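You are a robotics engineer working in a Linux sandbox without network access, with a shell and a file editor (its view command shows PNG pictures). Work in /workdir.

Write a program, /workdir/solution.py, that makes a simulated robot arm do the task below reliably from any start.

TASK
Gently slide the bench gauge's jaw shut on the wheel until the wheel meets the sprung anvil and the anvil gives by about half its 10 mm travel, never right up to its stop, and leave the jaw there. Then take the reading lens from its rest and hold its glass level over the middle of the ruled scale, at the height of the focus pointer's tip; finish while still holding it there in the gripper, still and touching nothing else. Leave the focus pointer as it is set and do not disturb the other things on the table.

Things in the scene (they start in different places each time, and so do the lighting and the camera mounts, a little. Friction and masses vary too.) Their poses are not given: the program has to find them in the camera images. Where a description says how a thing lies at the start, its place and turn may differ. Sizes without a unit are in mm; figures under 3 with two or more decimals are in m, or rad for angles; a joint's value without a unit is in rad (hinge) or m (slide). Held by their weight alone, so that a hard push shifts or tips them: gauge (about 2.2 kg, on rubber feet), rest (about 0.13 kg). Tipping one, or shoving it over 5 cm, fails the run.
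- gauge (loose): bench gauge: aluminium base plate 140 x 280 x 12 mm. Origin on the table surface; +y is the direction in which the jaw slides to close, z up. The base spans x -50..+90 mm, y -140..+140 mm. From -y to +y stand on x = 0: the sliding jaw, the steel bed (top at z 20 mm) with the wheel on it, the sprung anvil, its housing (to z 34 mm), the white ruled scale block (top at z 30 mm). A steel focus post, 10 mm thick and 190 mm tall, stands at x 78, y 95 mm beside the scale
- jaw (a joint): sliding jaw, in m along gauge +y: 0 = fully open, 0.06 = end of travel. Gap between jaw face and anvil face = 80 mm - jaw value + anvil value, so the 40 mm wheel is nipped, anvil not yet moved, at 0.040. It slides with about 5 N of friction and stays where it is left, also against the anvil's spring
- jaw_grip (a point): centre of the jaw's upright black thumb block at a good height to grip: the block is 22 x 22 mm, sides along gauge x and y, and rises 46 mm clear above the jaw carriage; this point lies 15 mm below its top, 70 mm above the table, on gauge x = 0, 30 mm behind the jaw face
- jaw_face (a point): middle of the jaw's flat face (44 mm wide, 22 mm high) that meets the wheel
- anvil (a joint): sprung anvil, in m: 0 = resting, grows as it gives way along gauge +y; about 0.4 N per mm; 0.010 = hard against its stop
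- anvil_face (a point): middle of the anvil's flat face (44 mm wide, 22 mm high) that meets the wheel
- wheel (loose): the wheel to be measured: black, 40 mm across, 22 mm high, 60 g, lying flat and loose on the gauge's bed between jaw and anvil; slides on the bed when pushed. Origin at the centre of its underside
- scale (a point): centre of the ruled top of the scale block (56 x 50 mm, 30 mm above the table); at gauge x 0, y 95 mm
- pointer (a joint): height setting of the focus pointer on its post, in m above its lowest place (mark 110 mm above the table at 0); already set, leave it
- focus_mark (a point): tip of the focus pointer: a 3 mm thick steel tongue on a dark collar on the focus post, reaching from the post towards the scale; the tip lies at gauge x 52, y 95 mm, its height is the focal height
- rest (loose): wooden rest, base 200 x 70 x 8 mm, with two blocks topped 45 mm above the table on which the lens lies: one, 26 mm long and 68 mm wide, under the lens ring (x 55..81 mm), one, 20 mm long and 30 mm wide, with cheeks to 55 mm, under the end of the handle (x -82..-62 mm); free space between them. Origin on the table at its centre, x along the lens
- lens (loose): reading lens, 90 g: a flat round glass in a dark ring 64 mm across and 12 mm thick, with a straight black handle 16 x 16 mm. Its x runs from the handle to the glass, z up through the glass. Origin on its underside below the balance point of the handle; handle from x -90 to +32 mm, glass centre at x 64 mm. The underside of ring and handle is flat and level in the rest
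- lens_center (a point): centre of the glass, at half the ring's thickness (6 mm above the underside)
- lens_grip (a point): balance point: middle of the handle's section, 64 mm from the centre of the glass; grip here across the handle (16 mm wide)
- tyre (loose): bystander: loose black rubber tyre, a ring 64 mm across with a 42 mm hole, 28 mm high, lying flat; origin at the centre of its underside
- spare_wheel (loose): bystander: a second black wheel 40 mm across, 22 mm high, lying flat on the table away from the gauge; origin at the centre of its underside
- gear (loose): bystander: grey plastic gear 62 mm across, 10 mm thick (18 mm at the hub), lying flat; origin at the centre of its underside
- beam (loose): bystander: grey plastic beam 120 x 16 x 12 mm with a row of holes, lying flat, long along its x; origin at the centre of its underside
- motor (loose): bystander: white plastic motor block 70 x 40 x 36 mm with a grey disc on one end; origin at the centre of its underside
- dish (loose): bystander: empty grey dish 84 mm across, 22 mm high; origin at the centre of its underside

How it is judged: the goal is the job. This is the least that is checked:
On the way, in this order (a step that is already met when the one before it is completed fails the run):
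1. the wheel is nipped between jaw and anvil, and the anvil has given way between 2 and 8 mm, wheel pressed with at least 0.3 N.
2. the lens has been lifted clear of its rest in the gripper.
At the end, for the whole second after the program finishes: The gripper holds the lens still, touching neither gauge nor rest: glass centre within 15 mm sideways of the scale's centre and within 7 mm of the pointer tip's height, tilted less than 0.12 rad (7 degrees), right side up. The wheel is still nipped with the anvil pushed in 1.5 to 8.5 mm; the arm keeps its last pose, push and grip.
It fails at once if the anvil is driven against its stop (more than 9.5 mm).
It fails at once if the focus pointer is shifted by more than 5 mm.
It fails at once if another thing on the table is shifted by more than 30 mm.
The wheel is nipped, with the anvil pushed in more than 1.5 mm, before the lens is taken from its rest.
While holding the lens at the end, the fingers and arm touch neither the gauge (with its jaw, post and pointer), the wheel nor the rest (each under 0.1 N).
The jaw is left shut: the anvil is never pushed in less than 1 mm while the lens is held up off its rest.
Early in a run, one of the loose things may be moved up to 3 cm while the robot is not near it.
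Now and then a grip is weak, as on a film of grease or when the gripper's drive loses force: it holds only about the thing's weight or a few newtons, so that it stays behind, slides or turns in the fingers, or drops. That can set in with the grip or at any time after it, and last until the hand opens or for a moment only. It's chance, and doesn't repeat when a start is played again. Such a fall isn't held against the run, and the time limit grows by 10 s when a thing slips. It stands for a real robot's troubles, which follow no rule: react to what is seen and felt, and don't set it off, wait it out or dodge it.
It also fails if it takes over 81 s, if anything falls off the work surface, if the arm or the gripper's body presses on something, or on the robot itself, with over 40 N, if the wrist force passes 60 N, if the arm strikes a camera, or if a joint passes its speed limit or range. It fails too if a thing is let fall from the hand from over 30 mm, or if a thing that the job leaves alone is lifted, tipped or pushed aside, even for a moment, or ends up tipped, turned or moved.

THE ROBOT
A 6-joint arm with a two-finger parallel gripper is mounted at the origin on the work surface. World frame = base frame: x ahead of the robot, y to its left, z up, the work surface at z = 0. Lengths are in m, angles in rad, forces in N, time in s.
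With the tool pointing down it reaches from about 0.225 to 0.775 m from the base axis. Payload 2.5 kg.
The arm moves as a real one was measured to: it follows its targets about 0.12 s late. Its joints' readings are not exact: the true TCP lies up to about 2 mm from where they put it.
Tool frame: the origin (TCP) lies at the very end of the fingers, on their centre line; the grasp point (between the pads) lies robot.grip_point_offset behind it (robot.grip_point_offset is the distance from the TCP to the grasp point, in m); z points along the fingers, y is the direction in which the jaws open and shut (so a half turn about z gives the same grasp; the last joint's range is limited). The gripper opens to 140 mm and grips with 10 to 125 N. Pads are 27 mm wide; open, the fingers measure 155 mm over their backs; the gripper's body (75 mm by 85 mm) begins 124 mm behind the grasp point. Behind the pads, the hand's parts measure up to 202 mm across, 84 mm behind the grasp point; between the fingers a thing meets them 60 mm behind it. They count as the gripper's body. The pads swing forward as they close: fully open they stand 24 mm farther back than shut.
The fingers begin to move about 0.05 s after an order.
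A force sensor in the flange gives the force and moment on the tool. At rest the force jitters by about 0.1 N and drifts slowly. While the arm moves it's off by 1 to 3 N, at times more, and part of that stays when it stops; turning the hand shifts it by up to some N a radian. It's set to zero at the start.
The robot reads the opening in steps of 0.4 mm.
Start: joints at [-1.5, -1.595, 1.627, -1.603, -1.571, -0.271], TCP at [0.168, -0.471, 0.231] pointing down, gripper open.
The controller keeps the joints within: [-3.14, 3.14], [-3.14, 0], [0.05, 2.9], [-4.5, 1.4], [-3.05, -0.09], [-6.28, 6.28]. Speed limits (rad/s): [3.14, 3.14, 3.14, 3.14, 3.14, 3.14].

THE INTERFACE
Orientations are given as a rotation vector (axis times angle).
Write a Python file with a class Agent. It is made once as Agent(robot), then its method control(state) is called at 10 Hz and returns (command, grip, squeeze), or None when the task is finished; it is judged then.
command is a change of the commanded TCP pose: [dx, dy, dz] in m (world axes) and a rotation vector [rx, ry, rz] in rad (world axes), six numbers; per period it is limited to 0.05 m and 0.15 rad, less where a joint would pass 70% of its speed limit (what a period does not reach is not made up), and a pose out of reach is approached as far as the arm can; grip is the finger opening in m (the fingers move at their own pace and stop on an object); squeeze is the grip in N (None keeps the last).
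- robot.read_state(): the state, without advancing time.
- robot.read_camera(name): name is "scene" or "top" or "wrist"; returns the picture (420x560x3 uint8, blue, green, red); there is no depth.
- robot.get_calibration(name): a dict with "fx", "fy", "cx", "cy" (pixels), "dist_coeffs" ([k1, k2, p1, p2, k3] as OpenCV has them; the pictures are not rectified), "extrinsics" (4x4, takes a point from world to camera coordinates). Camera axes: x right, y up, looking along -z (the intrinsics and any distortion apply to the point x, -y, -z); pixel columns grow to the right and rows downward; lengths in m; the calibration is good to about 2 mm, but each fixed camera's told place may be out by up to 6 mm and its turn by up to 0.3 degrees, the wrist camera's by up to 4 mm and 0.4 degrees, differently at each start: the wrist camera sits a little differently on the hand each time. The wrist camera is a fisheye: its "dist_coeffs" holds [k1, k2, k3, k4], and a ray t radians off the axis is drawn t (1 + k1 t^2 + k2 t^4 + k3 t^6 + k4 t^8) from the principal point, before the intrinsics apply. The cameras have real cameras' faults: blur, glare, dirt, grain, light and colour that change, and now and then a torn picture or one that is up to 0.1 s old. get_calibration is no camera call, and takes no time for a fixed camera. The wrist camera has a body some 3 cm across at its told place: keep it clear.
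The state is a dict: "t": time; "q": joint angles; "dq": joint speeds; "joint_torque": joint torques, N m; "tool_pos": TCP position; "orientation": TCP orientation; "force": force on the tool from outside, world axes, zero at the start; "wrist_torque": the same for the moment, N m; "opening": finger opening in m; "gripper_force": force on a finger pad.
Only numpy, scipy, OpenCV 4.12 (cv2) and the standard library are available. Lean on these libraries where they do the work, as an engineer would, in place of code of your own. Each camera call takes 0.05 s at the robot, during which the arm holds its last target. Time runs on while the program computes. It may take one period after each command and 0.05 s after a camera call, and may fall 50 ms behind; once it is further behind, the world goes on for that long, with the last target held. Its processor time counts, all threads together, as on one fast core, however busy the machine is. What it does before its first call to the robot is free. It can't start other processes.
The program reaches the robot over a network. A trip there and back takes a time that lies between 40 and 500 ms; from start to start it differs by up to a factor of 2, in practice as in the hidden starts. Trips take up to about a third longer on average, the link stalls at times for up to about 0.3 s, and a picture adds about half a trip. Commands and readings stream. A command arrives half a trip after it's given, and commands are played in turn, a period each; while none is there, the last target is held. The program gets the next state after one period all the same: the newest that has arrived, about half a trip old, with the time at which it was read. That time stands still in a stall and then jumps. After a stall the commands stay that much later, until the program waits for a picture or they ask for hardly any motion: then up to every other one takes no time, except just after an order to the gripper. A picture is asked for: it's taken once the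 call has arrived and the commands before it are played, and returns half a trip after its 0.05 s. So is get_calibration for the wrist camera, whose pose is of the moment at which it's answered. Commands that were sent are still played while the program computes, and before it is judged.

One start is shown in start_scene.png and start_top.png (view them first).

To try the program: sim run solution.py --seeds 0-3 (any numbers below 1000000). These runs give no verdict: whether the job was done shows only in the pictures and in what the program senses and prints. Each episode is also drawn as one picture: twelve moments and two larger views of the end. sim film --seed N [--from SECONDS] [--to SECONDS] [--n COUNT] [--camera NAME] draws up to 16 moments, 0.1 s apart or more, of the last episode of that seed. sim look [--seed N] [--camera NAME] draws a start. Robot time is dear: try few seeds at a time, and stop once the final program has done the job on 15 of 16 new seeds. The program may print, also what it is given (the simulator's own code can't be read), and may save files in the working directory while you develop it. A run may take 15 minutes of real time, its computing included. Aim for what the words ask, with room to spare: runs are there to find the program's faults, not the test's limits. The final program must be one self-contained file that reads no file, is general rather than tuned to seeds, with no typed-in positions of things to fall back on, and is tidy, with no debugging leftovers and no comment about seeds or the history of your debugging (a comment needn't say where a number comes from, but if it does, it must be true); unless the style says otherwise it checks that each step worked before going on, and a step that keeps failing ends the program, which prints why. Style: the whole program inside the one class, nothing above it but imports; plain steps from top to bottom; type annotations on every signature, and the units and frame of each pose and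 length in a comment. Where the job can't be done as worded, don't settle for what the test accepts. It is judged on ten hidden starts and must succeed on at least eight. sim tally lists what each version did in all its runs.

View /workdir/start_scene.png

View /workdir/start_top.png

```bash
cd /workdir; ls -la; sim --help; sim run --help; sim look --help; sim film --help; nproc; python3 -V
```

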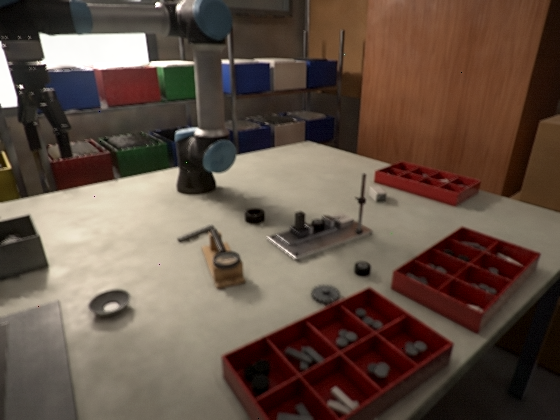

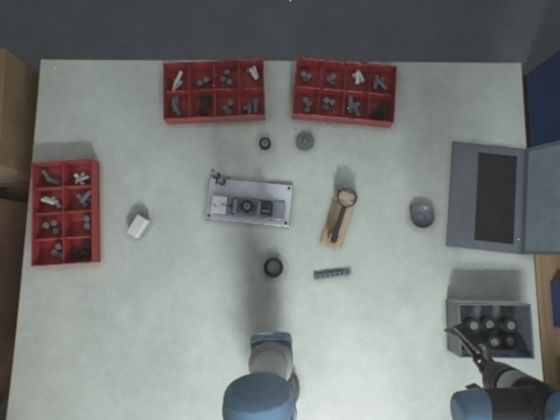

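```text
total 544
drwxr-xr-x  3 agent agent   4096 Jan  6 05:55 .
drwxr-xr-x 23 root  root    4096 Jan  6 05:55 ..
drwxr-xr-x  2 agent agent   4096 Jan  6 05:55 pics
-rw-r--r--  1 agent agent 318833 Jan  1  1970 start_scene.png
-rw-r--r--  1 agent agent 222920 Jan  1  1970 start_top.png
usage: sim [-h] {run,look,film,tally} ...

positional arguments:
  {run,look,film,tally}

options:
  -h, --help            show this help message and exit
usage: sim run [-h] [--seeds SEEDS] [--film] program

positional arguments:
  program

options:
  -h, --help     show this help message and exit
  --seeds SEEDS
  --film
usage: sim look [-h] [--seed SEED] [--camera CAMERA]

options:
  -h, --help       show this help message and exit
  --seed SEED
  --camera CAMERA
usage: sim film [-h] [--seed SEED] [--from START] [--to STOP] [--n N]
                [--camera CAMERA]

options:
  -h, --help       show this help message and exit
  --seed SEED
  --from START
  --to STOP
  --n N
  --camera CAMERA
4
Python 3.13.15
```

```bash
cd /workdir; for s in 1 2 3 4 5 6; do sim look --seed $s --camera top; done; sim look --seed 1 --camera wrist; sim look --seed 1; ls pics; sim tally; python3 -c "import cv2,scipy,numpy;print(cv2.__version__,scipy.__version__,numpy.__version__)"; python3 -c "import matplotlib"
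```

```text
picture: /workdir/pics/look_1.png
picture: /workdir/pics/look_2.png
picture: /workdir/pics/look_3.png
picture: /workdir/pics/look_4.png
picture: /workdir/pics/look_5.png
picture: /workdir/pics/look_6.png
picture: /workdir/pics/look_7.png
picture: /workdir/pics/look_8.png
look_1.png
look_2.png
look_3.png
look_4.png
look_5.png
look_6.png
look_7.png
look_8.png
no runs yet
4.12.0 1.16.1 2.3.5
Traceback (most recent call last):
  File "<string>", line 1, in <module>
    import matplotlib
ModuleNotFoundError: No module named 'matplotlib'
```

```bash
cd /workdir; python3 -c "
import cv2,numpy as np
I=[cv2.imread(f'pics/look_{i}.png') for i in range(1,9)]
print([i.shape for i in I])
cv2.imwrite('m.png',np.vstack([np.hstack(I[0:3]),np.hstack(I[3:6])]))
cv2.imwrite('m2.png',np.hstack(I[6:8]))
"
```

View /workdir/m.png

View /workdir/m2.png

```text
[(420, 560, 3), (420, 560, 3), (420, 560, 3), (420, 560, 3), (420, 560, 3), (420, 560, 3), (420, 560, 3), (420, 560, 3)]
```

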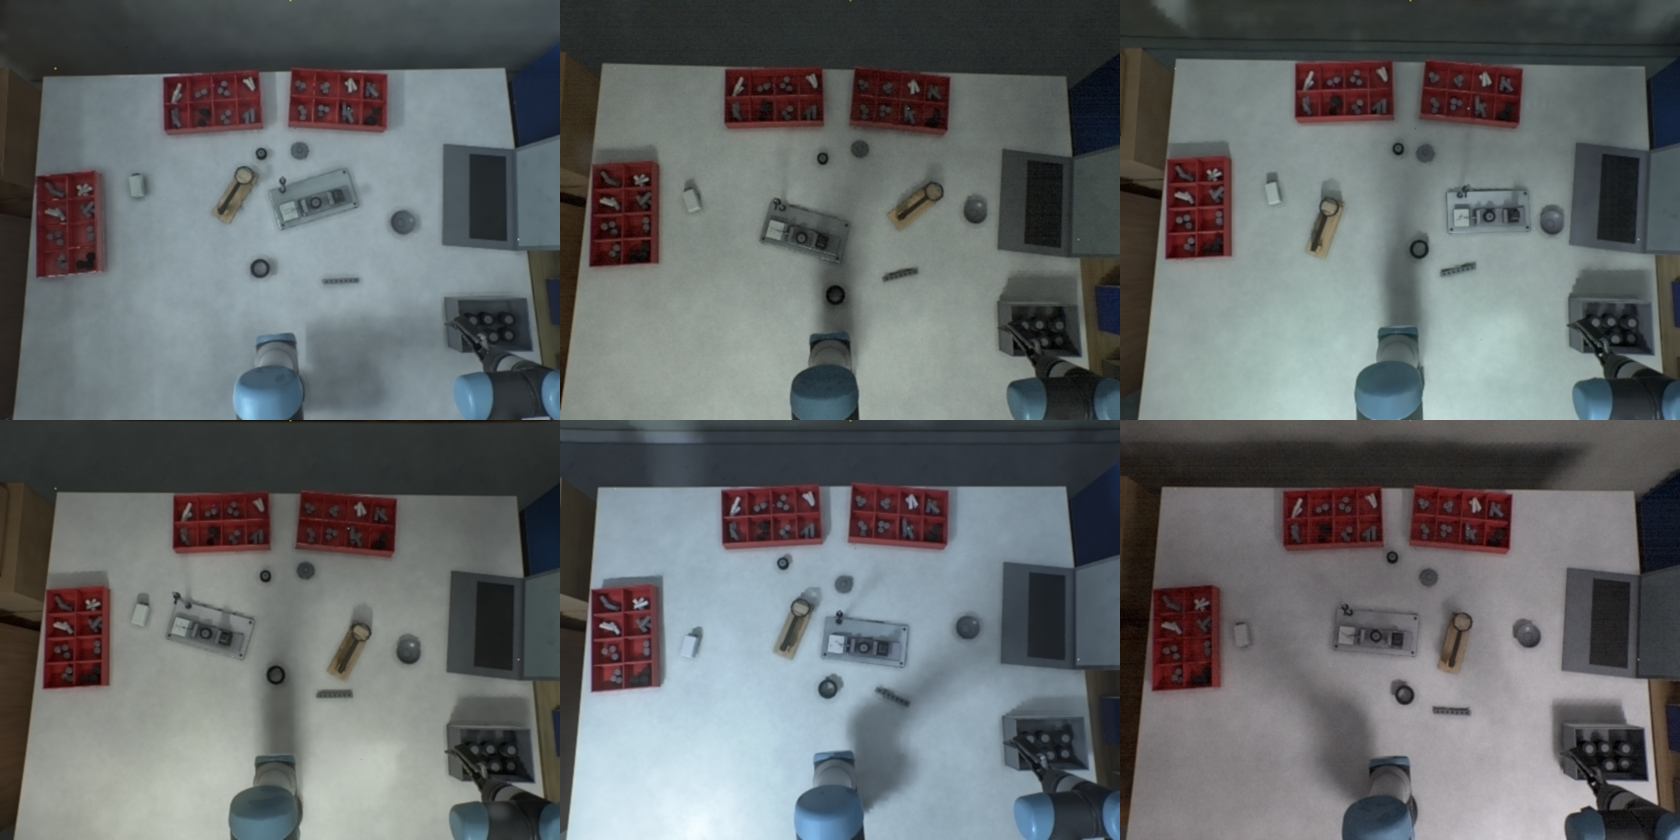

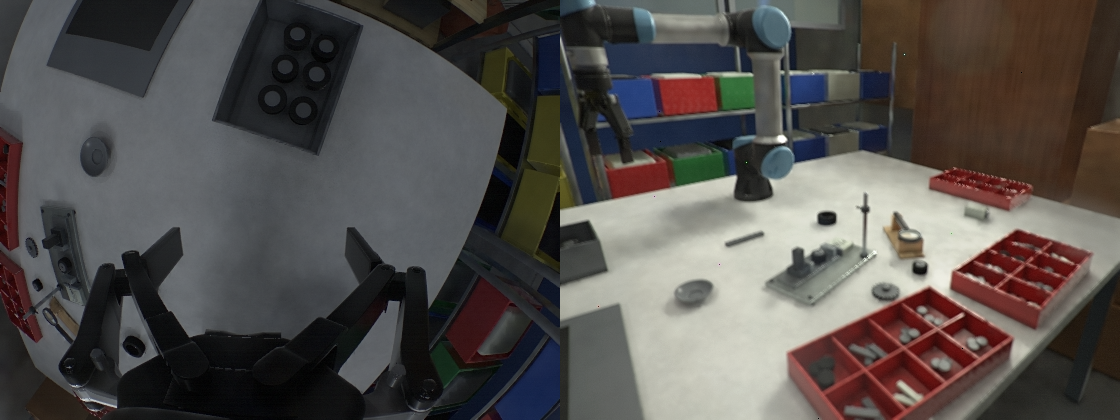

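```bash
cd /workdir; mkdir -p d; cat > p0.py <<'E'
import numpy as np, cv2, pickle, time
from scipy.spatial.transform import Rotation as R
class Agent:
    def __init__(s, robot):
        s.r=robot; np.set_printoptions(precision=4,suppress=True)
        print([a for a in dir(robot) if not a.startswith('_')], robot.grip_point_offset)
    def control(s, st):
        print(st)
        for n in ['top','scene','wrist']:
            c=s.r.get_calibration(n); print(n,c, np.linalg.inv(c['extrinsics']), s.r.read_state()['t'])
            s.r.read_camera(n); print(s.r.read_state()['t'])
        T=np.eye(4);T[:3,:3]=R.from_rotvec(st['orientation']).as_matrix();T[:3,3]=st['tool_pos']
        print(T); print(np.linalg.inv(T)@np.linalg.inv(c['extrinsics']))
        return None
E
sim run p0.py --seeds 1
```

```text
seed 1: ran (1.68 s)
  peaks (forces smoothed over 0.04 s; joint_speed as a share of its limit): {'wrist_N': 0.02, 'joint_speed': 0.0}
  printed:
    ['IKError', 'get_calibration', 'grip_point_offset', 'read_camera', 'read_state'] 0.0188
    {'t': 0.0, 'q': array([-1.5003, -1.5945,  1.6272, -1.6035, -1.5708, -0.2713]), 'dq': array([-0.0007,  0.0005, -0.0025,  0.0001,  0.003 ,  0.002 ]), 'joint_torque': array([  0.063 , -22.5938, -23.6586,  -2.6899,   0.0508,   0.0586]), 'tool_pos': array([ 0.1676, -0.4711,  0.2312]), 'orientation': array([ 2.5669, -1.8113, -0.    ]), 'force': array([0., 0., 0.]), 'wrist_torque': array([0.0045, 0.003 , 0.0017]), 'gripper_force': 0.0, 'opening': 0.139875}
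    top {'fx': 374.24333333333334, 'fy': 374.24333333333334, 'cx': 279.5, 'cy': 209.5, 'dist_coeffs': array([-0.05,  0.06,  0.  ,  0.  ,  0.  ]), 'extrinsics': array([[-0.02  , -0.9998, -0.0038,  0.0131],
           [ 0.9884, -0.0203,  0.1508, -0.5749],
           [-0.1509, -0.0007,  0.9886, -1.1935],
           [ 0.    ,  0.    ,  0.    ,  1.    ]])} [[-0.02    0.9884 -0.1509  0.3884]
     [-0.9998 -0.0203 -0.0007  0.0006]
     [-0.0038  0.1508  0.9886  1.2666]
     [ 0.      0.      0.      1.    ]] 0.0
    0.0917
    scene {'fx': 377.475, 'fy': 377.06666666666666, 'cx': 287.94083333333333, 'cy': 210.02499999999998, 'dist_coeffs': array([-0.0546,  0.0641,  0.0003, -0.    , -0.0207]), 'extrinsics': array([[ 0.649 ,  0.7608,  0.009 , -0.3687],
           [-0.2908,  0.2371,  0.9269,  0.0626],
           [ 0.7031, -0.6041,  0.3751, -1.4682],
           [ 0.    ,  0.    ,  0.    ,  1.    ]])} [[ 0.649  -0.2908  0.7031  1.2897]
     [ 0.7608  0.2371 -0.6041 -0.6213]
     [ 0.009   0.9269  0.3751  0.4961]
     [ 0.      0.      0.      1.    ]] 0.0917
    0.2083
    wrist {'fx': 261.604, 'fy': 261.688, 'cx': 279.8815, 'cy': 203.368, 'dist_coeffs': array([-0.0225, -0.0009,  0.0005, -0.0008]), 'extrinsics': array([[-0.9423, -0.3348, -0.0008, -0.0141],
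           [ 0.3249, -0.9139, -0.2433, -0.4526],
           [ 0.0807, -0.2296,  0.9699, -0.5818],
           [ 0.    ,  0.    ,  0.    ,  1.    ]])} [[-0.9423  0.3249  0.0807  0.1807]
     [-0.3348 -0.9139 -0.2296 -0.5519]
     [-0.0008 -0.2433  0.9699  0.4542]
     [ 0.      0.      0.      1.    ]] 0.2583
    0.3667
    [[ 0.3352 -0.9422 -0.      0.1676]
     [-0.9422 -0.3352 -0.     -0.4711]
     [ 0.      0.     -1.      0.2312]
     [ 0.      0.      0.      1.    ]]
    [[-0.0005  0.9699  0.2433  0.0805]
     [ 1.      0.0002  0.0009  0.0147]
     [ 0.0008  0.2433 -0.9699 -0.223 ]
     [ 0.      0.      0.      1.    ]]
1 run
```

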